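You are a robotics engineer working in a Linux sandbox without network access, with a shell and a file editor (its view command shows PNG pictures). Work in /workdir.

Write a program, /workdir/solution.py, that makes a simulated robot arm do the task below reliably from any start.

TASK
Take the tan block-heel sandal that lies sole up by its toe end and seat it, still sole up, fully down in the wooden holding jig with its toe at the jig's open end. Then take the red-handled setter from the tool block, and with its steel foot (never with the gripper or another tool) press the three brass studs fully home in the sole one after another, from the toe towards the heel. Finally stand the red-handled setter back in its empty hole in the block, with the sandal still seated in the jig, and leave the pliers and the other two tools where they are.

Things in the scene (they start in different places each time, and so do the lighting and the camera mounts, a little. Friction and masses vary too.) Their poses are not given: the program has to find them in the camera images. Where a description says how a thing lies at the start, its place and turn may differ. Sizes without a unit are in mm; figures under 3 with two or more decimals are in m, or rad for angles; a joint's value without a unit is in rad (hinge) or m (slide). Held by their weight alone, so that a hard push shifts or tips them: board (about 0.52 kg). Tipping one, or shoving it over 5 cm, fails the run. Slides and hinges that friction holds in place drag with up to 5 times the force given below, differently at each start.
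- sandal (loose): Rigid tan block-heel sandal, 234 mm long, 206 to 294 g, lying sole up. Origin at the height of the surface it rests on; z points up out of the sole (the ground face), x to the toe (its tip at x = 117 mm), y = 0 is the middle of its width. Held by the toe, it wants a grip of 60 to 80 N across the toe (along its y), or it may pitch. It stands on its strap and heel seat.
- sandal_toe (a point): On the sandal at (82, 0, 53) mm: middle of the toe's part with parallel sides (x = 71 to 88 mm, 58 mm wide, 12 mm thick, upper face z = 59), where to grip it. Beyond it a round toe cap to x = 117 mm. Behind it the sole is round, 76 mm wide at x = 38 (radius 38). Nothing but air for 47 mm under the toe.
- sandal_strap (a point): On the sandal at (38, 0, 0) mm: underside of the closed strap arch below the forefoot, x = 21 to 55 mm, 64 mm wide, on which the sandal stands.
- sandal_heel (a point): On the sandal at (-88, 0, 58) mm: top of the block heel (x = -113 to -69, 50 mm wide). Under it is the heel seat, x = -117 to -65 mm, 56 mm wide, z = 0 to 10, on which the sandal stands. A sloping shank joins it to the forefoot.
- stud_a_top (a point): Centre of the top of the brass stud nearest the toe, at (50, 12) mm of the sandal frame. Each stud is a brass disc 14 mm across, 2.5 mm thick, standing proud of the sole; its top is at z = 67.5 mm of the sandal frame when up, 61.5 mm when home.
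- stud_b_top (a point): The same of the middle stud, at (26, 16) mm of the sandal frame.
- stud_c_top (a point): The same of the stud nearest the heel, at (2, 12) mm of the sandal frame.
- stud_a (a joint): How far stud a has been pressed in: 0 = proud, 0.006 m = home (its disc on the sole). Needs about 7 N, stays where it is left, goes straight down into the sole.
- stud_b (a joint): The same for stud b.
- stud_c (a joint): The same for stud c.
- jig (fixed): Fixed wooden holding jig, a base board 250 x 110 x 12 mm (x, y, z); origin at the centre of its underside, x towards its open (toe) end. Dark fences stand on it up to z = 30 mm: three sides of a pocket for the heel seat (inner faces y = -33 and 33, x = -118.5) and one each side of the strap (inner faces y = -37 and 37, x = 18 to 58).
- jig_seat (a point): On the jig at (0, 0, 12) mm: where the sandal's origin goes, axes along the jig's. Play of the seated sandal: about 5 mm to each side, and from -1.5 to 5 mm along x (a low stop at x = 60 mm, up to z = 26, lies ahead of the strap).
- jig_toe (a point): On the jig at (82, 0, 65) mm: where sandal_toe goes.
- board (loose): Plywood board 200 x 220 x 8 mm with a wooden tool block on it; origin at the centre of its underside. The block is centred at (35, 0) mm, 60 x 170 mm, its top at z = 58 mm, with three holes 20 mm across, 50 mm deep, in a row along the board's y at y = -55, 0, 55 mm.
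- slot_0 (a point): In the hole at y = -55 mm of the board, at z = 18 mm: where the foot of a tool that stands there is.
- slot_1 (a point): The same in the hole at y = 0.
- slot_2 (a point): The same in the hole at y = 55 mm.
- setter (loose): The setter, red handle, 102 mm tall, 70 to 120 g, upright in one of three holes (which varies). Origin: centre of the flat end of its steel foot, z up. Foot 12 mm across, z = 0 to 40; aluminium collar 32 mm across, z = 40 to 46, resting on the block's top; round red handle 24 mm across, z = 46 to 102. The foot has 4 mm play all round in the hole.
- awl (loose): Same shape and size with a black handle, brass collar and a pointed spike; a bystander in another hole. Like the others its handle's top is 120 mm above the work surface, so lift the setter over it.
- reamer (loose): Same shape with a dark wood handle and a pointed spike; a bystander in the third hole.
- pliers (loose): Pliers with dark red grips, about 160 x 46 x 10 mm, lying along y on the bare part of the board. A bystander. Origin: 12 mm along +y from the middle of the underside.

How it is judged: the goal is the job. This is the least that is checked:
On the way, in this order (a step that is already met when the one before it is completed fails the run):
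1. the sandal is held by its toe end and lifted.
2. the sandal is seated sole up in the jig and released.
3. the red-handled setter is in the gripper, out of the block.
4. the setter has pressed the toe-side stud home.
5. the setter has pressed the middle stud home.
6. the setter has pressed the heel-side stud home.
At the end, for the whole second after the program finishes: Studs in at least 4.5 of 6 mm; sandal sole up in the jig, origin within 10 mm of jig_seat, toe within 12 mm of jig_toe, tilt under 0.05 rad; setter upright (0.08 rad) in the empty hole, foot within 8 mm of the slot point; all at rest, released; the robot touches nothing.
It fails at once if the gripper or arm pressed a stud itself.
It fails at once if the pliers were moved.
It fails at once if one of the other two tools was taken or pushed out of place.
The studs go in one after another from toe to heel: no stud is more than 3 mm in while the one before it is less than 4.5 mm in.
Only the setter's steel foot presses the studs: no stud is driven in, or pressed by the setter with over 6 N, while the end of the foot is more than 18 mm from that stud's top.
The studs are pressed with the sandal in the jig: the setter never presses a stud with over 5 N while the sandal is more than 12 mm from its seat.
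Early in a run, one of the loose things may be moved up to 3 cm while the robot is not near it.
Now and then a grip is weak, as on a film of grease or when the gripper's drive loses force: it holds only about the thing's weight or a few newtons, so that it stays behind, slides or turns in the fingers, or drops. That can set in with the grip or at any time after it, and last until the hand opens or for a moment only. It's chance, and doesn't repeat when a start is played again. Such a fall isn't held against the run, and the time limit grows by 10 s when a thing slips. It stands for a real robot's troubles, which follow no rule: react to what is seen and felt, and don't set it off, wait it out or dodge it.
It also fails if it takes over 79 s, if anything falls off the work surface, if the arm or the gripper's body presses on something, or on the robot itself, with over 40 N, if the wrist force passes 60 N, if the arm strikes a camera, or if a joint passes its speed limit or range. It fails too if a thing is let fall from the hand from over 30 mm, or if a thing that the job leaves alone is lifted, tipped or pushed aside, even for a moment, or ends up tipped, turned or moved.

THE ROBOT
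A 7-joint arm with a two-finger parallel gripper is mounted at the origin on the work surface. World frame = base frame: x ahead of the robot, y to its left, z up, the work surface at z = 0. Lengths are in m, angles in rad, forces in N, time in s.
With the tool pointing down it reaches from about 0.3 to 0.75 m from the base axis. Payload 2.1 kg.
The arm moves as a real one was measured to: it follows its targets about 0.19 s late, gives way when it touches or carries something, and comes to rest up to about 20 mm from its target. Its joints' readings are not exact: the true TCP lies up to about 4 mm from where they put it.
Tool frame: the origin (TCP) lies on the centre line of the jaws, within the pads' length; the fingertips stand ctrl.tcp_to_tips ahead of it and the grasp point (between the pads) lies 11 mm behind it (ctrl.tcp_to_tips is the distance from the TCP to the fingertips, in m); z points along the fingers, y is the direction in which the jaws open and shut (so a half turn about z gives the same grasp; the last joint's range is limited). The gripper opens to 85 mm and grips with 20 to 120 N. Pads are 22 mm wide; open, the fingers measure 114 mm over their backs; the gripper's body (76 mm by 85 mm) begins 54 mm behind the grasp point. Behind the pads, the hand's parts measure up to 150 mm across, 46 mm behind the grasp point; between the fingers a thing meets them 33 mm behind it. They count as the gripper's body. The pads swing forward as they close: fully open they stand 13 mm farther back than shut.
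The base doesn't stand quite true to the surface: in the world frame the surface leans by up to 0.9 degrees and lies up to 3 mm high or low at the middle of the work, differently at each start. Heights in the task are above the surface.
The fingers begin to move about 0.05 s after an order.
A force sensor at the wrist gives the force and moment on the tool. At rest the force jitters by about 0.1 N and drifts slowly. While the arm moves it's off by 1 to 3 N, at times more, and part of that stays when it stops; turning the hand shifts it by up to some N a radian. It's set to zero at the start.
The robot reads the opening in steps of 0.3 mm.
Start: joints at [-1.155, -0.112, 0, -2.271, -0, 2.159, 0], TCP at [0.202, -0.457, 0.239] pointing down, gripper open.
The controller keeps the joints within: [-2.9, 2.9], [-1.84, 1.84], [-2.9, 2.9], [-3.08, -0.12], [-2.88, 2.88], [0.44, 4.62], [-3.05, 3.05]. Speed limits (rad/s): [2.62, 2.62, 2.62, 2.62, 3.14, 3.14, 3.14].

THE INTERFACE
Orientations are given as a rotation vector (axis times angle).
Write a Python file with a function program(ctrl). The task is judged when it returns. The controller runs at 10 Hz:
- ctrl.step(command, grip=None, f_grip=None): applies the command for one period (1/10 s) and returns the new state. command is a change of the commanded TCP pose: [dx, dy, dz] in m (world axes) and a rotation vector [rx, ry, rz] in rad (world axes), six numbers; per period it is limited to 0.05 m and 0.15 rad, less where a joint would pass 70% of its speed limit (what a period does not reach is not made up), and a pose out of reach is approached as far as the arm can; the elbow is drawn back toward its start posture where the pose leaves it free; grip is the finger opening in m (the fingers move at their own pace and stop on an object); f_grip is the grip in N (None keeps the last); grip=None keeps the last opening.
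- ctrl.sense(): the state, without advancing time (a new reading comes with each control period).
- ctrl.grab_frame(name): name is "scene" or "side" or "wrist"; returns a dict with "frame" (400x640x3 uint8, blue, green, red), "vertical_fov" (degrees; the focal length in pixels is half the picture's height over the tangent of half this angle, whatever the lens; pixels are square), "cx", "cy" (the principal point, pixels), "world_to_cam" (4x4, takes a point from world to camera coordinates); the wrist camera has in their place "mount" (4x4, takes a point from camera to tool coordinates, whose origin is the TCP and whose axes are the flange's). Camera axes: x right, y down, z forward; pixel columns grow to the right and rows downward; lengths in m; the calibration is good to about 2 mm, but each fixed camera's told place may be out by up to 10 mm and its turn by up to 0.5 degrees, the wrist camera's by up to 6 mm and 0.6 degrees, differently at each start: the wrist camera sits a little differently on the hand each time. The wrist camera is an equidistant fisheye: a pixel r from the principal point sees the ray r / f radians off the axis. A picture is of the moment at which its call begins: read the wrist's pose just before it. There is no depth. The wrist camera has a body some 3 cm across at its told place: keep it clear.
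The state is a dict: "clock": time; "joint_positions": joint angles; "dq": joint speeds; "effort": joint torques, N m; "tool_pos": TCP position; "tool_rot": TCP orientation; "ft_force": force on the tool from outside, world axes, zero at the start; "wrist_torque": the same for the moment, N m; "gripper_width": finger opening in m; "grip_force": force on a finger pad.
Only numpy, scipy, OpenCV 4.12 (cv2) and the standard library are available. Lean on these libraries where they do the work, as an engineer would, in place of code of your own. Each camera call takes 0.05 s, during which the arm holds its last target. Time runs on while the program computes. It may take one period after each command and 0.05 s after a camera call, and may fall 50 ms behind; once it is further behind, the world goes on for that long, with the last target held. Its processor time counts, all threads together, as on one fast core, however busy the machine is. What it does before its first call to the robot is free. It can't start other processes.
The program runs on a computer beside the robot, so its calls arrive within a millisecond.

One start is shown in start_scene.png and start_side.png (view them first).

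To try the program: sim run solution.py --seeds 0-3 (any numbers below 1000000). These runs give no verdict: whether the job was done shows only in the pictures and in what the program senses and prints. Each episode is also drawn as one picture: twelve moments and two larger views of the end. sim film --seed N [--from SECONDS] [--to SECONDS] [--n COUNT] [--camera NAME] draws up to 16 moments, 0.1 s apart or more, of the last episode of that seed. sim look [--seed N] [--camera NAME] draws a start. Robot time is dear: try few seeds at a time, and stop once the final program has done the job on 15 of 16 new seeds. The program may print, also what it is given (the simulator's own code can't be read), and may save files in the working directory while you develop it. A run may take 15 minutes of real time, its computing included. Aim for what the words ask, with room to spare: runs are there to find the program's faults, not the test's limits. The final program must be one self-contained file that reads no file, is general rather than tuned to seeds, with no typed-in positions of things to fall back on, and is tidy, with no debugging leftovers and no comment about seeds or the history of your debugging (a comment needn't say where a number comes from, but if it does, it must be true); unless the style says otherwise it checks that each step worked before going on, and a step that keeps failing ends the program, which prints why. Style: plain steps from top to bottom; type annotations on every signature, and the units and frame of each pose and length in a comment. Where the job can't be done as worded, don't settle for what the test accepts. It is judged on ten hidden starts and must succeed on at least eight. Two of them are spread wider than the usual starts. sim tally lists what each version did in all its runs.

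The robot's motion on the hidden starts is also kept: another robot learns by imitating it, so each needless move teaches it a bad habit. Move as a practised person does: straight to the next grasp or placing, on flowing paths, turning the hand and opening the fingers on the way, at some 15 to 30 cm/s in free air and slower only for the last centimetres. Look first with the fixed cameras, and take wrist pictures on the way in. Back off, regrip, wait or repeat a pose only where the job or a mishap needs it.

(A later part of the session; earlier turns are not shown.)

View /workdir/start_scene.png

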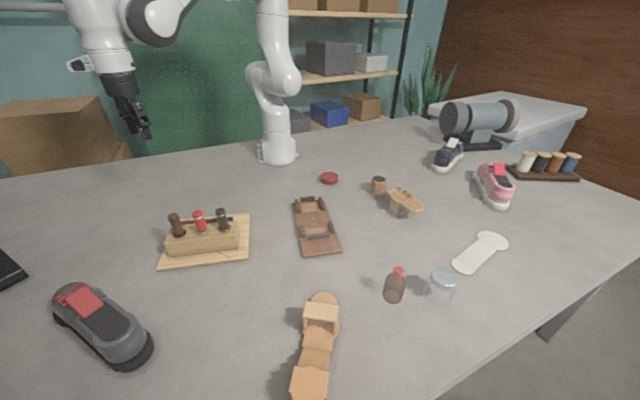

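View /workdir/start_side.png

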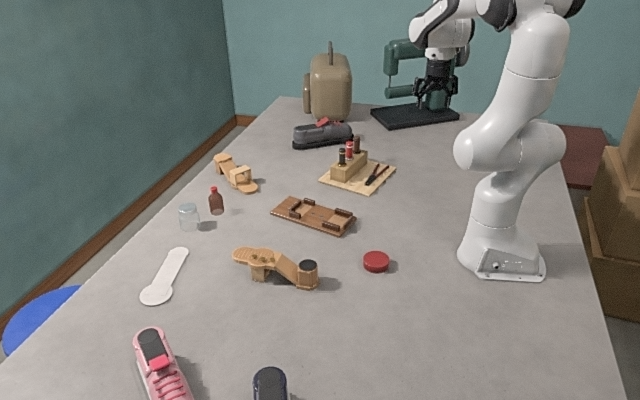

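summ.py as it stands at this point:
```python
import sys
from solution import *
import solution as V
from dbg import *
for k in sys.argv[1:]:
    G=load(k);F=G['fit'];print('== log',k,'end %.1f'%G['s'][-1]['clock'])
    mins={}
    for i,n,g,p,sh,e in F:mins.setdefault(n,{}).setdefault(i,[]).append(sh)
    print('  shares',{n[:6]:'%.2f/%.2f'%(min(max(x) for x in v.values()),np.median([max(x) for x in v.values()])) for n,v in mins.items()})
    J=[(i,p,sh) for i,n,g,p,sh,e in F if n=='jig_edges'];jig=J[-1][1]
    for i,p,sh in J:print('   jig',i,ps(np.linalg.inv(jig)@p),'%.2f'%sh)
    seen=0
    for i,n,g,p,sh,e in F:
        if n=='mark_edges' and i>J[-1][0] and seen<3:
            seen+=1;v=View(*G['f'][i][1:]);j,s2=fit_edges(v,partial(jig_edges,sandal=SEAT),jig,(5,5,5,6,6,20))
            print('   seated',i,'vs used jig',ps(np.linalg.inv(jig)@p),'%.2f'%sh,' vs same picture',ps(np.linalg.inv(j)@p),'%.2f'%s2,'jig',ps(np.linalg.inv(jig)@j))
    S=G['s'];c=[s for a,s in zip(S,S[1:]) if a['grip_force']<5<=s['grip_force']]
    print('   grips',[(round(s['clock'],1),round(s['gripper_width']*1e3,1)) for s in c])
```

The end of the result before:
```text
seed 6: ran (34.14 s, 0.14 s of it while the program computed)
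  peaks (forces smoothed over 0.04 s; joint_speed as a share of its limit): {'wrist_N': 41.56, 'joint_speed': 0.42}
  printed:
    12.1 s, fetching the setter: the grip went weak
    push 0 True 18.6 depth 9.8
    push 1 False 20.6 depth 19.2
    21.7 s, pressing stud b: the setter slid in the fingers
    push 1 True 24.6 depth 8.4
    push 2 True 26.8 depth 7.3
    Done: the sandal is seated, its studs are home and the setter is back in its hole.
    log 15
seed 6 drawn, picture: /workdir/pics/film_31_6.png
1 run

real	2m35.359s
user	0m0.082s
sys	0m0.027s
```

```bash
cd /workdir && python3 show.py 15 s 5.5 9 | cut -c1-110; python3 show.py 15 s 11.5 14.5;python3 show.py 15 s 17 33;python3 show.py 15 f 15 35 | uniq; python3 summ.py 15; sim tally | tail -3
```

```text
 5.59    658.5  162.3   75.5 |e   1   1  -2   3  -1   0 |F  -0.2   0.5  -0.9 |M -0.06 -0.16 -0.02 |56.0 83
 5.69    657.7  161.2   88.9 |e   1   1  -3   4  -3   3 |F  -1.4   1.8  -0.6 |M  0.04 -0.16 -0.04 |56.0 83
 5.79    655.1  154.5   98.4 |e   1   1  -4  -0  -5   8 |F  -1.2   1.0  -0.8 |M  0.09 -0.24 -0.04 |56.0 83
 5.94    647.1  132.6  105.5 |e  -2  -4  -2 -12  -2  13 |F  -1.3   1.3  -1.0 |M -0.04 -0.12 -0.03 |56.0 83
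 6.04    641.6  116.7  107.4 |e   0  -0  -1 -11  -0  -1 |F  -0.5   1.1  -1.8 |M  0.09 -0.16 -0.04 |56.0 83
 6.14    634.1   96.6  108.2 |e   1   5   0  -0   1   3 |F  -0.7   2.2  -1.7 |M  0.13 -0.14 -0.04 |56.0 83
 6.29    619.4   54.6  108.6 |e  -2  -4   0   8   3   8 |F  -1.3  -1.7  -1.2 |M -0.21 -0.02 -0.00 |56.0 83
 6.39    611.1   31.8  109.2 |e  -1  -2   1   6   6 -12 |F  -1.9  -0.5  -1.7 |M -0.18 -0.02 -0.02 |56.0 83
 6.49    605.1   17.0  109.6 |e  -0   3   1   7   3  -6 |F  -2.1   0.2  -2.2 |M -0.11 -0.00 -0.02 |56.0 83
 6.64    598.4    2.1  108.5 |e  -1   5   0  10   1   5 |F  -2.7  -1.1  -2.7 |M -0.07  0.05 -0.03 |56.0 83
 6.74    596.1   -4.9  107.5 |e  -1   4  -0   7   3  -2 |F  -1.6   0.0  -2.0 |M -0.08  0.08 -0.04 |56.0 83
 6.84    596.1   -8.9  106.4 |e  -1   1  -0   5   1  -4 |F  -1.2  -0.6  -1.8 |M -0.06  0.01 -0.02 |56.0 83
 6.94 Y  596.6  -10.0  105.1 |e  -0  -1   1   4  -1  -5 |F  -1.2  -0.1  -1.3 |M -0.05  0.01 -0.04 |56.0 83
 7.04 Y  596.7   -8.6  102.4 |e  -0  -0   1   3  -1  -2 |F  -2.2   0.0  -1.4 |M -0.01  0.04 -0.05 |56.0 83
 7.14 Y  596.7   -6.7   98.5 |e  -1   1   1   2   0   1 |F  -1.3   0.1  -1.7 |M  0.02  0.03 -0.03 |56.0 83
 7.24 Y  596.8   -6.4   94.2 |e  -0   2   1   2   1   2 |F  -1.8   0.3  -2.4 |M  0.03  0.02 -0.04 |56.0 83
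 7.34 Y  596.7   -7.7   89.7 |e  -0   0   1   1   2  -0 |F  -1.1  -0.4  -1.1 |M -0.02 -0.09 -0.04 |56.0 83
 7.44 Y  595.2   -8.7   84.9 |e  -2  -1   0   1   6  -2 |F  -1.6  -0.6  -1.5 |M -0.03  0.01 -0.03 |56.0 83
 7.54 Y  594.5   -8.7   80.4 |e  -2  -1   0  -1   0  -1 |F  -1.7  -0.3  -2.6 |M -0.00 -0.01 -0.02 |56.0 83
 7.64 Y  595.0   -8.9   76.0 |e  -2  -1   0  -3  -8  -1 |F  -1.0  -0.1  -2.7 |M -0.01 -0.04 -0.02 |56.0 83
 7.74 Y  596.8   -8.8   71.7 |e   0  -1   1  -2 -11  -1 |F  -0.8  -0.1  -1.8 |M -0.00 -0.13 -0.03 |56.0 83
 7.84 Y  598.5   -8.9   66.7 |e   2  -1   1  -2  -6  -2 |F  -0.9  -0.1  -1.4 |M -0.02 -0.26 -0.05 |56.0 83
 7.94 Y  597.4   -8.9   61.2 |e   1  -1   0  -3   0  -1 |F  -1.3  -0.5  -1.6 |M -0.04 -0.12 -0.03 |56.0 83
 8.04 Y  597.4   -8.4   56.3 |e   1  -0   1  -4   0   0 |F  -1.6  -0.5  -2.2 |M -0.03 -0.15 -0.04 |56.0 83
 8.14 Y  598.4   -8.4   55.0 |e   2  -0   4  -5  -4   1 |F  -3.9  -0.4   4.7 |M -0.20  0.73 -0.07 |56.0 84
 8.24    598.2   -8.4   54.4 |e   2  -0  -1  -5  -3   0 |F  -1.2   0.1  -0.1 |M  0.02  0.08 -0.03 |62.0 0
 8.34    597.7   -7.9   53.8 |e   1   0  -1  -1  -1  -2 |F  -1.7   0.1   0.2 |M  0.03  0.06 -0.05 |75.9 0
 8.44    598.2   -7.4   55.0 |e   2   1  -0   2  -3  -2 |F  -1.6   0.1   0.0 |M  0.02  0.09 -0.04 |85.0 0
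 8.54    598.2   -7.8   57.3 |e   2   0   2   1  -3  -1 |F  -1.4   0.1   0.3 |M  0.01  0.07 -0.03 |85.0 0
 8.64    597.1   -8.5   61.7 |e   1  -0   3  -1   1  -2 |F  -1.7  -0.4  -0.3 |M  0.01  0.07 -0.04 |85.0 0
 8.74    596.7   -8.4   70.1 |e   0  -0   3   1   2  -2 |F  -1.5   0.4  -0.2 |M  0.01  0.07 -0.03 |85.0 0
 8.84    596.5   -8.1   83.6 |e   0  -0   2   3   1  -1 |F  -1.1  -0.4  -0.3 |M  0.00  0.06 -0.03 |85.0 0
 8.94    595.7   -8.4  102.2 |e  -1  -0   1   3   2  -1 |F  -2.1  -0.2  -1.3 |M  0.03  0.07 -0.04 |85.0 0
11.59    521.6 -286.5   97.3 |e   1  -1   2   1  -1   1 |F   0.2  -0.9   0.5 |M -0.01 -0.03 -0.00 |55.1 0
11.69    521.9 -284.4   94.7 |e   1   1   1   2  -1   3 |F   0.9  -0.3   0.0 |M  0.03 -0.01  0.02 |55.1 0
11.79    521.6 -283.3   93.6 |e   1   2   0   4  -0   2 |F   0.2  -0.0   0.0 |M  0.04 -0.02  0.00 |49.0 0
11.89    521.2 -283.9   93.5 |e   0   1   0   4  -0  -1 |F  -0.1  -0.3   0.2 |M  0.00 -0.03  0.00 |34.3 0
11.99    520.9 -284.9   93.8 |e  -0   0   0   3  -1  -1 |F   0.2  -0.7   0.4 |M -0.06 -0.17  0.00 |21.9 98
12.09    520.7 -285.0   93.7 |e  -0   0   0   3   0   1 |F  -0.1  -0.4  -0.1 |M  0.00 -0.02  0.01 |24.4 0
12.19 Y  520.8 -284.7   93.6 |e  -0   0   0   2   1   0 |F  -0.0  -0.3   0.3 |M -0.03 -0.03  0.01 |24.4 0
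12.29 Y  521.2 -284.2   93.1 |e   0   1   0   3  -0   0 |F  -0.3  -0.7   1.0 |M -0.00  0.11  0.02 |24.4 0
12.39 Y  521.6 -284.6   91.2 |e   1   0   1   3  -3  -1 |F  -0.5  -0.1   1.1 |M  0.01  0.10  0.01 |24.4 0
12.49 Y  521.3 -285.1   88.3 |e   0  -0   1   3  -4  -3 |F   0.7  -0.0   0.5 |M  0.04 -0.11 -0.00 |24.4 0
12.59 Y  520.9 -285.1   86.9 |e  -0  -0   1   3  -2  -2 |F   1.0  -0.7   0.4 |M -0.01 -0.12 -0.00 |24.4 0
12.69 Y  520.9 -285.0   86.9 |e  -0  -0   1  -0  -0   1 |F  -0.0  -0.5  -0.2 |M -0.02 -0.06  0.01 |24.4 0
12.79    521.1 -284.6   86.8 |e  -0   0  -0  -1   0   0 |F  -0.0  -0.4   0.2 |M  0.01 -0.04  0.00 |30.5 0
12.89    521.2 -284.2   86.7 |e   0   1  -0   0  -0   0 |F   0.1   0.2   0.1 |M  0.02 -0.04 -0.00 |45.2 0
12.99    521.1 -284.3   86.6 |e   0   1  -0   2  -1  -1 |F   0.1   0.0  -0.1 |M  0.03 -0.03 -0.01 |54.8 0
13.09    520.8 -285.1   86.7 |e  -0  -0  -0   1  -0  -0 |F   0.3  -0.5  -0.3 |M -0.01 -0.03  0.01 |55.1 0
13.19    520.8 -286.0   87.9 |e  -0  -1  -2  -3   1   0 |F   0.1  -0.0  -0.6 |M -0.01 -0.03  0.00 |55.1 0
13.29    521.8 -285.9   89.9 |e   1  -1  -3  -5  -1  -1 |F   0.1  -0.8  -0.1 |M  0.00 -0.03  0.02 |55.1 0
13.39    522.5 -284.9   91.4 |e   1   0  -2  -4  -3  -0 |F   0.1  -0.1  -0.1 |M  0.03 -0.03  0.00 |55.1 0
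13.49    522.4 -284.7   92.2 |e   1   0  -1  -1  -4  -1 |F   0.1   0.1  -0.2 |M  0.02 -0.04  0.01 |55.1 0
13.59    522.0 -285.5   92.6 |e   1  -0  -1  -0  -4  -3 |F   0.0  -0.2   0.2 |M  0.00 -0.01  0.01 |55.1 0
13.69    521.7 -286.0   92.6 |e   1  -1  -1   0  -4  -4 |F  -0.0  -0.7   0.0 |M -0.01 -0.01  0.01 |49.0 0
13.79    521.9 -285.6   92.5 |e   1  -1  -1  -1  -4  -2 |F  -0.0  -0.6   0.3 |M  0.00 -0.01  0.02 |34.3 0
13.89    522.1 -285.1   93.0 |e   1  -0  -1  -1  -3   1 |F   0.9  -0.9  -0.1 |M -0.05 -0.13  0.02 |21.9 98
13.99    522.0 -284.8   93.4 |e   1   0  -0  -0  -2   1 |F  -0.1   0.1  -1.5 |M  0.02 -0.03  0.01 |21.9 98
14.09    521.1 -284.7   93.2 |e   0   0  -1   2  -0   1 |F  -0.1  -0.0  -1.6 |M  0.01 -0.03 -0.01 |21.9 98
14.19    520.1 -284.8   95.0 |e  -1   0  -1   2   3   1 |F   0.0   0.2  -1.7 |M  0.01 -0.02  0.00 |21.9 98
14.29    519.9 -285.1  101.6 |e  -1  -0  -1   0   5   2 |F  -0.2  -0.0  -1.1 |M  0.01 -0.01 -0.00 |21.9 98
14.39    520.8 -285.1  113.7 |e  -0  -0  -1  -1   5   1 |F  -1.2  -0.5  -1.4 |M  0.01 -0.02  0.01 |21.9 98
17.04 Y  567.8    6.7  153.6 |e   1  -0   3   0  -3  -1 |F  -0.6  -0.8   2.8 |M -0.02  0.21  0.01 |21.9 99
17.14 Y  568.4    6.8  153.4 |e   2  -0   8  -1  -5  -1 |F  -1.3   0.1   7.3 |M  0.02  0.52 -0.01 |21.9 99
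17.24 Y  568.3    6.8  153.1 |e   2  -0  12  -1  -6  -0 |F  -0.8   0.3   7.6 |M  0.09  0.30 -0.00 |21.9 99
17.34 Y  568.1    6.9  152.0 |e   2   0  15  -2  -6   0 |F  -0.5   0.5   7.6 |M  0.08  0.08 -0.01 |21.9 99
17.44 Y  568.0    6.9  149.6 |e   1   0  17  -2  -6   0 |F   0.1   0.4   7.9 |M  0.12 -0.10  0.00 |21.9 99
17.54 Y  568.3    6.8  147.9 |e   2  -0  20  -2  -6   0 |F  -3.7   0.2  17.1 |M  0.14  1.21 -0.00 |21.9 100
17.64 Y  568.3    6.9  147.8 |e   2   0  25  -3  -6   1 |F  -3.1   0.3  16.9 |M  0.08  0.95 -0.01 |21.9 100
17.74 Y  568.2    6.9  147.8 |e   2   0  29  -3  -6   1 |F  -2.5   0.4  18.8 |M  0.15  0.80 -0.01 |21.9 100
17.84 Y  568.2    6.9  147.7 |e   2   0  34  -4  -6   1 |F  -2.3   0.7  20.7 |M  0.22  0.72 -0.00 |21.9 100
17.94 Y  568.1    6.9  147.6 |e   2   0  38  -5  -6   1 |F  -2.1   0.7  22.6 |M  0.24  0.67 -0.01 |21.9 100
18.04 Y  568.0    7.0  147.5 |e   1   0  42  -5  -6   1 |F  -1.8   0.7  24.6 |M  0.20  0.61 -0.01 |21.9 100
18.14 Y  568.0    6.9  147.4 |e   1   0  47  -4  -5  -0 |F  -1.7   0.5  27.1 |M  0.16  0.57 -0.00 |21.9 100
18.24 Y  567.9    6.9  147.3 |e   1  -0  51  -3  -5  -2 |F  -1.8   0.7  29.5 |M  0.18  0.55  0.00 |21.9 100
18.34 Y  567.9    6.8  147.2 |e   1  -0  56  -3  -5  -3 |F  -1.8   0.6  32.1 |M  0.20  0.51  0.00 |21.9 101
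18.44 Y  567.8    6.9  147.1 |e   1   0  60  -3  -5  -3 |F  -1.5   0.7  34.4 |M  0.18  0.48 -0.00 |21.9 101
18.54 Y  567.8    6.9  147.0 |e   1   0  64  -4  -4  -3 |F  -1.5   0.8  36.9 |M  0.14  0.45 -0.01 |21.9 101
18.64 Y  567.7    6.8  146.9 |e   1  -0  69  -3  -4  -2 |F  -1.4   0.7  39.2 |M  0.13  0.41 -0.00 |21.9 101
18.74    567.9    6.7  147.0 |e   1  -0   0  -1  -4  -2 |F  -1.4   0.3  36.4 |M  0.12  0.50 -0.00 |21.9 102
18.89    568.0    6.6  147.9 |e   1  -0   1   1  -5  -2 |F  -0.2   0.2  13.9 |M  0.14  0.00  0.01 |21.9 100
18.99    566.6    6.3  148.7 |e   0  -1   1   0   0  -2 |F   0.1  -0.1  -0.7 |M  0.04 -0.05  0.01 |21.9 98
19.09    563.1    5.7  150.3 |e  -3  -1  -1  -1  12  -2 |F  -0.4   0.0  -1.4 |M  0.02  0.01 -0.01 |21.9 98
19.19    562.9    6.2  154.9 |e  -3  -1  -3   0  11  -3 |F  -0.5  -0.2  -0.7 |M  0.01 -0.03 -0.00 |21.9 98
19.29    562.6    7.7  160.1 |e  -2   0  -3   2   6  -2 |F   0.2   0.2  -0.7 |M  0.02 -0.06  0.01 |21.9 98
19.39    558.5    9.6  163.1 |e  -1   1  -1   0   4   1 |F   0.5  -0.2  -0.6 |M  0.03 -0.06 -0.00 |21.9 98
19.49    551.6   11.3  164.4 |e  -1   0  -0  -1   6   5 |F  -0.0   0.4  -1.0 |M  0.04 -0.01  0.00 |21.9 98
19.59    545.8   12.2  165.0 |e  -1  -0   1  -2   9   7 |F  -0.1  -0.1  -0.3 |M  0.03  0.02  0.00 |21.9 98
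19.69 Y  543.1   12.3  164.9 |e  -1  -1   1  -2   7   6 |F  -0.2   0.2  -0.1 |M  0.03  0.02  0.00 |21.9 98
19.79 Y  542.1   12.2  163.0 |e  -1  -1   1  -2   6   6 |F   0.5  -0.3  -0.8 |M  0.04 -0.03 -0.01 |21.9 98
19.89 Y  540.8   12.2  160.4 |e  -2  -1   1  -2   7   6 |F  -0.2   0.0  -0.7 |M  0.04  0.00 -0.01 |21.9 98
19.99 Y  540.7   12.5  157.1 |e  -2  -1   2  -2   6   5 |F  -0.2   0.4  -0.3 |M  0.05  0.01 -0.01 |21.9 98
20.09 Y  541.5   12.8  154.3 |e  -2  -1   4  -1   4   4 |F  -1.5   0.0   5.9 |M  0.01  0.48 -0.01 |21.9 99
20.19 Y  542.4   12.8  154.2 |e  -1  -1   8  -1   0   3 |F  -1.2   0.1   6.4 |M  0.05  0.47 -0.01 |21.9 98
20.29 Y  542.6   12.8  154.2 |e  -1  -1  12  -1  -0   3 |F  -1.8  -0.1   8.8 |M  0.03  0.60 -0.01 |21.9 99
20.39 Y  542.3   12.9  153.0 |e  -1  -1  16  -1  -0   3 |F  -0.1   0.4   2.0 |M  0.02 -0.08 -0.01 |24.4 0
20.49 Y  540.7   13.0  145.6 |e  -2  -1  13  -1   5   3 |F  -0.1   0.6   2.1 |M  0.04 -0.10  0.02 |24.4 1
20.59 Y  540.2   13.2  137.4 |e  -3  -0   9   0  10   3 |F   0.4   0.2   1.7 |M  0.04 -0.14  0.00 |24.4 1
20.69    541.6   13.3  133.6 |e  -2  -0  -4   1   7   2 |F  -2.1   0.2   7.9 |M  0.03  0.66 -0.01 |24.4 6
20.84    544.0   13.3  136.3 |e   1  -0  -1   0  -1   2 |F  -0.2  -0.5   0.6 |M  0.03 -0.02  0.00 |30.5 0
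20.94    545.4   13.3  139.3 |e   2  -0   2   0  -6   2 |F   0.5   0.1   0.4 |M  0.03 -0.04 -0.00 |34.1 0
21.04    545.7   13.4  140.2 |e   3  -0   3   0  -8   2 |F  -0.2  -0.5   0.1 |M  0.02  0.01  0.01 |34.1 0
21.14    545.2   13.5  140.0 |e   2  -0   2  -0  -6   2 |F  -0.1  -0.2  -0.1 |M  0.02 -0.01  0.00 |34.1 0
21.24    544.2   13.4  140.4 |e   1  -0   1   0  -3   1 |F   0.3   0.3  -0.4 |M  0.03 -0.02 -0.01 |34.1 0
21.34    543.6   13.6  142.8 |e   0   0   1   1  -2  -1 |F  -0.0   0.2   0.1 |M  0.03 -0.00  0.00 |34.1 0
21.44    543.6   13.6  146.7 |e   0   0   0   1  -3  -1 |F   0.4   0.0   0.6 |M  0.02 -0.00  0.01 |34.1 0
21.54    543.4   13.6  150.1 |e   0   0   1   1  -3  -1 |F  -0.0   0.0   0.3 |M  0.03 -0.02  0.00 |34.1 0
21.64    543.1   13.6  151.7 |e  -0   0   1   0  -3  -1 |F   0.4   0.1   0.4 |M  0.02 -0.02 -0.01 |28.0 0
21.74    543.4   13.6  152.4 |e   0   0   1   0  -4  -1 |F   0.3  -0.1  -0.4 |M  0.04 -0.06  0.01 |21.9 98
21.84    543.4   13.6  152.4 |e   0   0   1  -0  -3  -1 |F   0.1  -0.1  -0.8 |M  0.03 -0.02  0.01 |21.9 98
21.94    542.8   13.4  152.2 |e  -0  -0   1  -0  -1  -1 |F   0.1   0.4  -0.2 |M  0.03 -0.04 -0.00 |21.9 98
22.04    542.1   13.3  152.9 |e  -1  -0  -1  -1   3  -1 |F  -0.1   0.0  -1.5 |M  0.04  0.01 -0.01 |21.9 98
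22.14    542.5   13.4  155.5 |e  -1  -0  -2  -1   4  -2 |F   0.3  -0.5  -1.0 |M  0.03 -0.02 -0.00 |21.9 98
22.24    543.3   13.6  158.9 |e   0   0  -2  -1   1  -1 |F  -0.1  -0.1  -0.5 |M  0.03 -0.03  0.00 |21.9 98
22.34    543.1   14.2  161.4 |e   0   1  -2   1   1  -1 |F  -0.9  -0.3  -0.8 |M  0.03  0.01  0.00 |21.9 98
22.44    543.3   15.3  162.7 |e   0   1  -1   4  -1  -2 |F  -0.3  -0.2  -1.0 |M  0.03 -0.01  0.01 |21.9 98
22.54    543.4   16.4  162.9 |e   0   2  -0   7  -0  -3 |F  -0.4   0.3  -1.2 |M  0.05 -0.00  0.01 |21.9 98
22.64 Y  543.3   16.3  162.8 |e   0   2   0   7   0  -3 |F  -0.1   0.5  -1.6 |M  0.05 -0.03 -0.00 |21.9 98
22.74 Y  542.6   15.4  162.1 |e  -0   1   1   6   2  -3 |F   0.3   0.2  -1.1 |M  0.04 -0.02 -0.00 |21.9 98
22.84 Y  542.0   14.6  160.2 |e  -1   0   2   5   4  -3 |F   0.2   0.4  -0.8 |M  0.05  0.00 -0.01 |21.9 98
22.94 Y  541.8   14.5  156.9 |e  -1   0   2   5   4  -3 |F  -0.5  -0.0  -1.0 |M  0.03 -0.01  0.01 |21.9 98
23.04 Y  541.7   14.6  152.6 |e  -1   0   2   4   5  -1 |F   0.3  -0.3  -0.6 |M  0.05 -0.01  0.00 |21.9 98
23.14 Y  542.4   14.7  151.4 |e  -0   0   5   3   2  -1 |F  -1.4  -0.2   5.0 |M  0.01  0.43 -0.01 |21.9 98
23.24 Y  543.2   14.7  151.4 |e   0   0  10   3  -1  -1 |F  -1.5  -0.4   7.5 |M  0.02  0.54  0.00 |21.9 98
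23.34 Y  543.2   14.7  151.3 |e   0   0  14   3  -2  -1 |F  -1.8  -0.2   9.7 |M  0.06  0.59 -0.00 |21.9 98
23.44 Y  543.1   14.7  151.2 |e   0   0  18   3  -2  -1 |F  -1.6  -0.3  11.2 |M  0.00  0.48  0.01 |21.9 99
23.54 Y  543.1   14.7  150.5 |e   0   0  22   3  -2  -1 |F  -1.1  -0.4  11.7 |M  0.01  0.33  0.01 |21.9 99
23.64 Y  543.0   14.8  148.3 |e   0   1  25   3  -1  -1 |F   0.2  -0.0  12.4 |M  0.01  0.11 -0.01 |21.9 99
23.74 Y  543.2   14.7  147.7 |e   0   0  28   3  -1  -1 |F  -3.4   0.0  19.0 |M -0.02  1.14 -0.02 |21.9 100
23.84 Y  543.1   14.7  147.6 |e   0   0  33   2  -1  -1 |F  -3.1   0.4  20.9 |M  0.00  1.02 -0.02 |21.9 100
23.94 Y  543.0   14.8  147.6 |e   0   1  37   2  -1  -0 |F  -2.6  -0.1  22.3 |M -0.05  0.91 -0.01 |21.9 100
24.04 Y  543.0   14.7  147.5 |e   0   1  42   2  -1  -0 |F  -2.6   0.0  24.6 |M -0.01  0.91 -0.01 |21.9 100
24.14 Y  542.9   14.7  147.4 |e   0   1  46   2  -1  -0 |F  -2.9  -0.0  27.3 |M -0.04  1.03 -0.02 |21.9 100
24.24 Y  542.9   14.7  147.3 |e   0   1  51   2  -0  -0 |F  -3.3  -0.0  29.8 |M -0.06  1.13 -0.01 |21.9 100
24.34 Y  542.9   14.7  147.2 |e  -0   1  55   2  -0  -0 |F  -3.4   0.0  32.5 |M -0.06  1.22 -0.02 |21.9 101
24.44 Y  542.8   14.7  147.1 |e  -0   1  59   2  -0  -0 |F  -3.8  -0.1  34.8 |M -0.08  1.32 -0.02 |21.9 101
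24.54 Y  542.8   14.7  147.0 |e  -0   1  64   1   0  -0 |F  -4.1  -0.0  37.6 |M -0.09  1.41 -0.02 |21.9 101
24.64 Y  542.8   14.7  146.9 |e  -0   0  68   1   0  -0 |F  -4.3   0.1  40.1 |M -0.09  1.49 -0.02 |21.9 102
24.74    542.8   14.7  147.0 |e  -0   0   0   1   0  -0 |F  -4.4   0.1  37.9 |M -0.07  1.46 -0.03 |21.9 102
24.89    543.2   14.8  147.8 |e   0   1   1   1  -1  -0 |F  -1.7   0.0  14.7 |M  0.09  0.65 -0.01 |21.9 99
24.99    543.1   14.7  148.6 |e   0   0   1   1  -2  -0 |F   0.5  -0.3  -1.0 |M  0.06 -0.02  0.00 |21.9 98
25.09    542.1   14.3  150.5 |e  -1   0  -1   1   3  -1 |F   0.8   0.5  -1.4 |M  0.05  0.00 -0.02 |21.9 98
25.19    541.9   13.9  155.0 |e  -1  -0  -2   0   3  -2 |F   0.8   0.4  -0.3 |M  0.05 -0.04 -0.01 |21.9 98
25.29    540.8   13.7  159.9 |e  -0  -0  -2  -0   0  -2 |F   0.9   0.4  -0.0 |M  0.06 -0.05 -0.01 |21.9 98
25.39    536.4   13.5  162.8 |e   1  -0  -0  -0  -2  -2 |F   0.7  -0.5  -0.8 |M  0.06 -0.06 -0.01 |21.9 98
25.49    529.4   13.2  163.9 |e   1  -0   1  -1   0  -2 |F   0.0  -0.5  -0.8 |M  0.05 -0.00  0.00 |21.9 98
25.59    523.2   12.9  164.2 |e   1  -0   1  -1   3  -2 |F  -0.5  -0.8  -1.3 |M  0.05  0.03 -0.01 |21.9 98
25.69 Y  519.9   12.8  163.8 |e   1  -0   2  -1   3  -2 |F  -0.2  -0.1  -0.7 |M  0.04  0.02 -0.01 |21.9 98
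25.79 Y  518.4   12.8  161.9 |e  -0  -0   1  -1   3  -2 |F   0.4   0.2  -0.7 |M  0.05 -0.02 -0.01 |21.9 98
25.89 Y  517.0   12.8  159.4 |e  -2  -0   2  -1   4  -2 |F  -0.2  -0.1  -0.6 |M  0.05 -0.00  0.01 |21.9 98
25.99 Y  516.8   12.9  156.0 |e  -2  -0   2  -0   4  -1 |F  -0.1  -0.5  -0.5 |M  0.05 -0.00  0.00 |21.9 98
26.09 Y  517.5   12.9  154.2 |e  -1  -0   5   0   1  -1 |F  -0.3  -0.4   2.5 |M  0.03  0.13 -0.01 |21.9 98
26.19 Y  518.5   12.9  154.1 |e  -0  -0   9   0  -2  -1 |F  -1.2  -0.1   6.7 |M  0.01  0.49 -0.02 |21.9 98
26.29 Y  518.5   12.9  154.0 |e  -0  -0  14   0  -2  -1 |F  -1.3   0.2   8.8 |M  0.04  0.52 -0.02 |21.9 98
26.39 Y  518.4   12.9  153.9 |e  -0  -0  18   0  -2  -1 |F  -1.5   0.1  10.9 |M -0.00  0.57 -0.01 |21.9 99
26.49 Y  518.4   12.9  153.3 |e  -0  -0  22   0  -2  -1 |F  -1.3   0.1  11.3 |M -0.02  0.41 -0.02 |21.9 99
26.59 Y  518.3   12.9  151.2 |e  -0  -0  24   0  -1  -1 |F  -0.3   0.2  11.7 |M -0.02  0.22 -0.02 |21.9 99
26.69 Y  518.4   12.9  147.9 |e  -0  -0  26   0   1  -1 |F  -3.3   0.3  27.4 |M -0.15  0.96 -0.03 |21.9 101
26.79 Y  518.6   12.9  147.9 |e   0  -0  30   0   0  -1 |F  -3.0   0.1  20.4 |M -0.08  1.12 -0.02 |21.9 100
26.89    518.6   12.9  148.0 |e   0  -0   0   0   0  -0 |F  -2.1   0.0  18.5 |M -0.08  0.87 -0.02 |21.9 100
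27.04    518.9   13.0  148.7 |e   0  -0   1   0  -1  -0 |F   0.1  -0.2  -0.4 |M  0.04  0.01  0.01 |21.9 98
27.14    518.7   12.9  149.0 |e   0  -0   0   0  -1  -0 |F   0.5   0.1  -1.5 |M  0.05 -0.03 -0.01 |21.9 98
27.24    518.1   12.8  152.5 |e  -1  -0  -1  -1   3  -1 |F  -0.4  -0.2  -1.4 |M  0.08  0.02 -0.01 |21.9 98
27.34    518.8   12.4  162.1 |e   0  -1  -0  -2   4  -1 |F  -0.3  -0.9  -0.9 |M  0.08 -0.00 -0.00 |21.9 98
27.44    520.0   10.4  176.1 |e   1  -2   0  -3   1  -0 |F   0.4   0.9  -1.7 |M  0.13 -0.05 -0.00 |21.9 98
27.59    519.7    0.5  197.6 |e   1  -4   2  -5  -4   1 |F   0.5   0.3  -0.8 |M  0.07 -0.02  0.00 |21.9 98
27.69    518.5   -8.9  207.2 |e  -0  -1  -1  -5  -4   2 |F   0.1   1.4  -1.3 |M  0.18  0.03 -0.02 |21.9 98
27.79    518.0  -25.2  214.1 |e  -1   3  -2  -4  -2   4 |F  -0.1   1.4  -1.0 |M  0.22  0.04 -0.00 |21.9 98
27.94    518.7  -63.6  221.3 |e  -1  -3   2  -3  -5   1 |F   0.2  -1.4  -0.8 |M -0.04 -0.02 -0.01 |21.9 98
28.04    518.1  -86.9  223.6 |e  -2   2   4  -2  -6  -1 |F   0.2  -0.7  -1.2 |M  0.06  0.03 -0.01 |21.9 98
28.14    518.7 -110.7  223.2 |e  -1   6   3  -2  -6   3 |F  -0.8   1.6   0.9 |M  0.16  0.02 -0.01 |21.9 98
28.29    520.1 -153.8  220.2 |e  -0  -2   0  -6  -1   2 |F   1.0  -1.6  -0.4 |M -0.04 -0.03 -0.01 |21.9 98
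28.39    520.2 -178.1  218.6 |e  -0   2  -1  -4   3  -1 |F   0.4  -0.6  -1.2 |M  0.07 -0.01 -0.00 |21.9 98
28.49    521.0 -202.5  218.9 |e   0   6  -1   0   4   0 |F   0.1   1.4  -0.3 |M  0.12 -0.03 -0.01 |21.9 98
28.64    521.9 -242.5  220.6 |e   1  -0   1   0   1  -1 |F  -0.5  -1.8  -0.8 |M -0.10 -0.01  0.00 |21.9 98
28.74    521.8 -261.4  219.4 |e   0   2  -0  -0   1  -2 |F   0.1  -0.3  -1.5 |M -0.08 -0.06 -0.00 |21.9 98
28.84    521.7 -273.8  214.9 |e  -0   5  -1   3   3  -1 |F   0.9  -0.3  -0.5 |M  0.01 -0.03 -0.01 |21.9 98
28.99    521.2 -286.1  202.1 |e  -1   2  -4   5   4   0 |F  -1.0  -0.5  -1.0 |M -0.00  0.00  0.02 |21.9 98
29.09    521.3 -290.9  193.0 |e  -1  -1  -0   3   4  -0 |F  -0.4  -0.1  -1.4 |M  0.02 -0.03 -0.00 |21.9 98
29.19    521.9 -293.2  182.2 |e   0  -3   3   1   2  -0 |F   0.6  -0.3  -1.3 |M  0.02 -0.04 -0.01 |21.9 98
29.29 Y  521.8 -292.8  169.4 |e   0  -2   3   2   2  -0 |F   0.2  -0.3  -0.8 |M  0.06 -0.03 -0.00 |21.9 98
29.39 Y  521.0 -291.3  157.8 |e  -0   0   2   3   7   2 |F  -0.2   0.1  -2.4 |M  0.09 -0.01 -0.00 |21.9 98
29.49 Y  521.3 -291.2  150.0 |e  -0   1   1   2   7   4 |F   0.1  -0.2  -0.5 |M  0.08 -0.03 -0.00 |21.9 98
29.59 Y  522.0 -292.4  143.9 |e   1  -1   1  -0   3   3 |F   1.0  -0.0  -0.9 |M  0.07 -0.07 -0.02 |21.9 98
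29.69 Y  521.6 -293.0  138.1 |e   0  -1   1  -0   1   2 |F   0.0  -0.9  -1.3 |M  0.04 -0.02  0.02 |21.9 98
29.79 Y  521.0 -292.6  132.4 |e  -0  -1   1   0   2   3 |F  -0.5  -0.1   0.5 |M  0.10  0.06 -0.00 |21.9 98
29.89 Y  522.3 -292.8  132.1 |e   1  -1   7  -1  -3   3 |F  -2.2   0.7   6.8 |M  0.10  0.71 -0.03 |21.9 98
29.99    522.5 -293.1  132.1 |e   1  -1  -0  -0  -5   3 |F  -2.7   1.6   9.3 |M  0.42  0.87 -0.04 |21.9 99
30.09    522.4 -292.7  132.8 |e   1  -1   0   1  -5   3 |F  -0.1  -0.1  -1.7 |M  0.07  0.01 -0.00 |21.9 98
30.19    522.0 -291.5  135.3 |e   1   0  -1   2  -2   2 |F  -0.3   0.3  -1.9 |M  0.06 -0.01 -0.01 |21.9 98
30.29    522.5 -290.5  139.3 |e   1   1  -2   1  -4   2 |F  -0.2  -0.2  -0.4 |M  0.04 -0.02  0.02 |21.9 98
30.39    523.0 -289.1  142.2 |e   2   1  -1  -0  -4   1 |F  -0.4  -0.2  -0.6 |M  0.07 -0.01 -0.00 |21.9 98
30.49    523.1 -287.9  143.7 |e   2   1   1   1  -5   1 |F  -0.2   0.2  -0.7 |M  0.10 -0.01 -0.01 |21.9 98
30.59 Y  523.1 -288.0  144.1 |e   2  -0   1   2  -5   0 |F  -0.1   0.1  -1.3 |M  0.07 -0.02 -0.00 |21.9 98
30.69 Y  522.4 -288.4  143.7 |e   2  -1   1   2  -5   0 |F   0.0   0.3  -1.3 |M  0.05 -0.02 -0.00 |21.9 98
30.79 Y  521.5 -288.5  142.9 |e   1  -1   1   2  -2   2 |F   0.0   0.0  -1.1 |M  0.05 -0.02 -0.01 |21.9 98
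30.89 Y  520.3 -287.5  141.4 |e  -0   0   1   4   0   2 |F  -0.1  -0.4  -0.7 |M  0.08  0.00 -0.01 |21.9 98
30.99 Y  519.9 -286.7  138.7 |e  -1   1   2   5   1   1 |F   0.1   0.1  -0.8 |M  0.08  0.00 -0.01 |21.9 98
31.09 Y  519.9 -286.6  134.5 |e  -1   1   3   5  -0   0 |F   0.1  -0.1  -0.7 |M  0.06 -0.02 -0.01 |21.9 98
31.19 Y  519.6 -286.8  129.1 |e  -1   1   3   6   1   0 |F   0.5   0.2  -0.8 |M  0.18 -0.15 -0.00 |21.9 98
31.29 Y  519.7 -286.7  123.2 |e  -1   1   3   6   2   1 |F   0.2   0.6  -1.4 |M  0.08 -0.04 -0.00 |21.9 98
31.39 Y  519.8 -286.6  117.1 |e  -1   1   3   5   2   0 |F  -0.3  -0.0  -1.4 |M  0.08 -0.06  0.01 |21.9 98
31.49 Y  520.0 -286.8  111.0 |e  -1   1   3   4   2  -0 |F  -0.5   0.0  -1.2 |M  0.08 -0.05  0.01 |21.9 98
31.59 Y  520.1 -286.9  104.9 |e  -1   1   3   4   2   0 |F  -0.7  -0.6  -1.8 |M  0.15 -0.06  0.01 |21.9 98
31.69 Y  520.2 -286.9   98.9 |e  -1   1   3   4   1   1 |F  -0.3   0.7  -1.4 |M  0.15 -0.05  0.02 |21.9 98
31.79 Y  520.5 -287.0   93.5 |e  -0   1   3   4   1   1 |F  -0.6   0.2  -0.8 |M  0.21 -0.09  0.00 |21.9 98
31.89 Y  521.1 -287.4   92.4 |e   0   0   7   2  -1   1 |F  -1.1   1.5   4.0 |M  0.57  0.28 -0.01 |21.9 98
31.99    521.3 -287.4   92.1 |e   1   0  -0   0  -1   1 |F   0.1   0.4   0.2 |M  0.07 -0.05 -0.01 |28.0 0
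32.09    521.0 -288.1   91.9 |e   0  -0  -1  -2   1   1 |F   0.1   0.3   0.6 |M  0.07  0.01 -0.00 |42.7 0
32.19    521.0 -288.7   92.6 |e   0  -1   0  -2  -1   0 |F  -0.3   0.1  -0.0 |M  0.06 -0.00 -0.00 |54.8 0
32.29    521.4 -289.0   95.4 |e   1  -1   2  -2  -4  -0 |F  -0.6  -0.3  -0.9 |M  0.05 -0.02 -0.00 |55.1 0
32.39    521.3 -288.7  103.5 |e   1  -1   3  -2  -2   1 |F   0.1  -0.5  -0.6 |M  0.06 -0.01  0.01 |55.1 0
32.49    521.8 -289.1  117.8 |e   1  -1   2  -5  -0   5 |F   0.7  -0.1   0.3 |M  0.07 -0.02 -0.01 |55.1 0
32.59    522.4 -289.2  134.1 |e   2  -1  -0  -6  -3   3 |F  -0.5   0.2   0.2 |M  0.05 -0.03 -0.00 |55.1 0
32.69    521.8 -288.6  146.6 |e   1  -1  -2  -5  -6   2 |F   0.4   0.1   0.2 |M  0.05 -0.03  0.00 |55.1 0
32.79    520.6 -288.0  153.3 |e  -0  -0  -0  -3  -5   1 |F   0.5   0.5  -0.1 |M  0.07 -0.00 -0.01 |55.1 0
23 15.09 setter_e [525.4 -256.9 138.5 | -0.005 0.005 -1.410] 0.79 hand [-0.5 0.1 76.2 | 0.000 -0.016 -0.000]
24 15.44 setter_e [536.3 -175.4 142.4 | -0.008 0.009 -1.407] 0.79 hand [-0.6 0.2 76.4 | 0.001 -0.019 -0.000]
25 15.79 setter_e [551.0 -85.5 141.4 | -0.001 0.012 -1.407] 0.67 hand [-0.0 0.1 77.4 | 0.001 -0.019 -0.000]
25 15.79 mark_edg [516.7 -1.5 10.6 | -0.001 -0.006 -0.123] 1.00 hand [-89.4 19.9 207.6 | 0.007 0.006 -1.283]
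26 16.14 setter_e [562.1 -15.5 135.8 | 0.006 0.005 -1.404] 0.76 hand [0.1 0.1 77.4 | 0.001 -0.019 -0.000]
26 16.14 mark_edg [516.3 -1.4 11.2 | -0.001 -0.005 -0.114] 1.00 hand [-23.1 43.7 201.5 | 0.011 -0.004 -1.290]
27 16.29 setter_e [565.5 -1.8 119.2 | 0.004 -0.000 -1.406] 0.95 hand [-0.2 0.1 76.7 | 0.001 -0.018 -0.000]
27 16.29 mark_edg [516.2 -1.1 11.6 | -0.001 -0.004 -0.113] 1.00 hand [-11.0 48.9 184.0 | 0.016 -0.003 -1.293]
28 18.74 setter_e [568.7 5.2 70.5 | 0.008 -0.006 -1.407] 0.92 hand [-0.2 0.0 76.4 | 0.001 -0.017 -0.000]
29 20.69 setter_e [541.6 11.4 54.2 | -0.003 0.002 -1.403] 0.16 hand [0.3 0.0 79.4 | 0.000 -0.021 -0.000]
29 20.69 setter_e [541.5 11.5 31.2 | -0.003 0.012 -1.403] 0.19 hand [-0.3 0.0 102.4 | 0.000 -0.031 -0.000]
29 20.69 setter_e [541.5 11.6 31.8 | -0.003 0.009 -1.403] 0.18 hand [-0.3 0.0 101.9 | 0.000 -0.029 -0.000]
29 20.69 setter_e [541.5 11.8 34.8 | -0.003 -0.003 -1.403] 0.16 hand [-0.5 0.0 98.9 | 0.000 -0.017 -0.000]
29 20.69 setter_e [541.6 11.4 54.0 | -0.003 0.003 -1.403] 0.16 hand [0.4 0.1 79.7 | 0.000 -0.023 -0.000]
29 20.69 setter_e [541.6 11.4 54.2 | -0.003 0.002 -1.403] 0.16 hand [0.3 0.0 79.4 | 0.000 -0.021 -0.000]
29 20.69 setter_e [541.4 12.2 61.7 | -0.003 -0.006 -1.403] 0.16 hand [-0.3 0.1 71.9 | 0.000 -0.014 -0.000]
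29 20.69 setter_e [541.7 11.8 76.3 | -0.003 0.010 -1.403] 0.73 hand [0.4 -0.1 57.4 | 0.000 -0.029 -0.000]
29 20.69 setter_e [541.7 11.9 76.4 | -0.003 0.009 -1.403] 0.73 hand [0.3 -0.1 57.3 | 0.000 -0.029 -0.000]
30 24.74 setter_e [543.5 11.8 71.0 | 0.004 0.001 -1.405] 0.93 hand [0.5 0.1 76.1 | 0.000 -0.034 -0.000]
31 26.89 setter_e [519.2 9.8 71.8 | 0.004 -0.000 -1.405] 0.94 hand [0.7 0.2 76.3 | 0.000 -0.033 -0.000]
32 27.44 setter_e [520.5 7.3 100.0 | 0.003 -0.002 -1.405] 0.93 hand [0.4 0.2 76.1 | 0.000 -0.034 -0.000]
33 27.79 setter_e [518.8 -28.9 137.0 | 0.004 -0.002 -1.401] 0.69 hand [0.7 0.1 77.1 | 0.000 -0.037 -0.000]
34 28.14 setter_e [519.6 -114.4 146.3 | 0.004 -0.004 -1.402] 0.59 hand [0.6 0.1 77.0 | 0.000 -0.038 -0.000]
34 28.14 setter_e [519.6 -113.8 125.9 | 0.004 -0.010 -1.402] 0.07 hand [-0.9 0.1 97.3 | 0.000 -0.032 0.000]
34 28.14 setter_e [519.6 -113.8 126.0 | 0.004 -0.010 -1.402] 0.08 hand [-0.9 0.0 97.2 | 0.000 -0.031 0.000]
34 28.14 setter_e [519.7 -113.9 130.7 | 0.003 -0.001 -1.402] 0.07 hand [-0.5 -0.1 92.5 | -0.001 -0.041 0.000]
34 28.14 setter_e [519.6 -114.4 146.2 | 0.004 -0.003 -1.402] 0.59 hand [0.6 0.1 77.1 | 0.000 -0.039 -0.000]
34 28.14 setter_e [519.6 -114.4 146.3 | 0.004 -0.004 -1.402] 0.59 hand [0.6 0.1 77.0 | 0.000 -0.038 -0.000]
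34 28.14 setter_e [519.6 -114.4 146.4 | 0.004 -0.004 -1.402] 0.59 hand [0.6 0.1 76.9 | 0.000 -0.038 -0.000]
34 28.14 setter_e [519.5 -114.0 148.1 | 0.004 -0.012 -1.402] 0.55 hand [0.3 0.1 75.1 | 0.000 -0.030 -0.000]
34 28.14 setter_e [519.5 -113.5 170.7 | 0.003 -0.005 -1.402] 0.13 hand [0.7 -0.1 52.5 | -0.000 -0.037 0.000]
35 28.49 setter_e [520.7 -205.9 142.9 | -0.009 -0.004 -1.404] 0.84 hand [0.1 0.2 76.1 | 0.000 -0.036 -0.000]
36 28.84 setter_e [521.3 -277.1 139.2 | -0.010 -0.007 -1.406] 0.89 hand [0.1 0.1 75.7 | 0.000 -0.034 -0.000]
36 28.84 board_ed [494.5 -348.4 2.1 | -0.013 0.009 0.164] 0.92 hand [60.4 36.9 215.8 | 0.028 0.001 -1.570]
37 32.79 setter_e [520.7 -291.3 19.1 | -0.011 -0.019 -1.406] 0.80 hand [-3.3 -0.2 134.3 | -0.006 -0.029 0.001]
== log 15 end 32.8
  shares {'finger': '1.00/1.00', 'jig_ed': '0.92/0.93', 'sandal': '0.86/0.98', 'mark_e': '1.00/1.00', 'board_': '0.87/0.92', 'setter': '0.00/0.82'}
   jig 3 [0.2 -3.4 -0.7 | 0.001 -0.001 -0.000] 0.92
   jig 4 [0.0 -2.6 0.0 | -0.000 -0.000 0.001] 0.93
   jig 5 [-0.2 -2.1 0.3 | 0.001 -0.001 0.000] 0.92
   jig 13 [0.0 0.0 -0.0 | -0.000 0.000 -0.000] 1.00
   seated 14 vs used jig [4.5 -1.7 11.6 | 0.001 -0.011 -0.002] 1.00  vs same picture [4.3 0.7 12.6 | 0.001 -0.012 -0.002] 1.00 jig [0.2 -2.3 -1.0 | -0.000 0.002 0.000]
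   seated 25 vs used jig [4.5 -3.0 12.0 | 0.001 -0.010 -0.004] 1.00  vs same picture [4.7 0.6 12.9 | 0.001 -0.012 -0.003] 1.00 jig [-0.2 -3.5 -0.9 | -0.000 0.002 -0.001]
   seated 26 vs used jig [4.1 -2.9 12.6 | 0.001 -0.009 0.005] 1.00  vs same picture [4.5 0.2 13.2 | 0.001 -0.010 0.006] 0.97 jig [-0.4 -3.1 -0.6 | 0.000 0.002 -0.000]
   grips [(5.0, 56.2), (12.0, 21.9), (13.9, 21.9), (20.7, 24.4), (21.7, 21.9)]
version 8, dev.py: 1 runs, on seeds 10; peak wrist force 22 N, highest fall 0 mm, largest shift of a thing to be left alone 0 mm
version 9, devf.py: 1 runs, on seeds 6; peak wrist force 42 N, highest fall 0 mm, largest shift of a thing to be left alone 0 mm
The program as it stands hasn't run.
```

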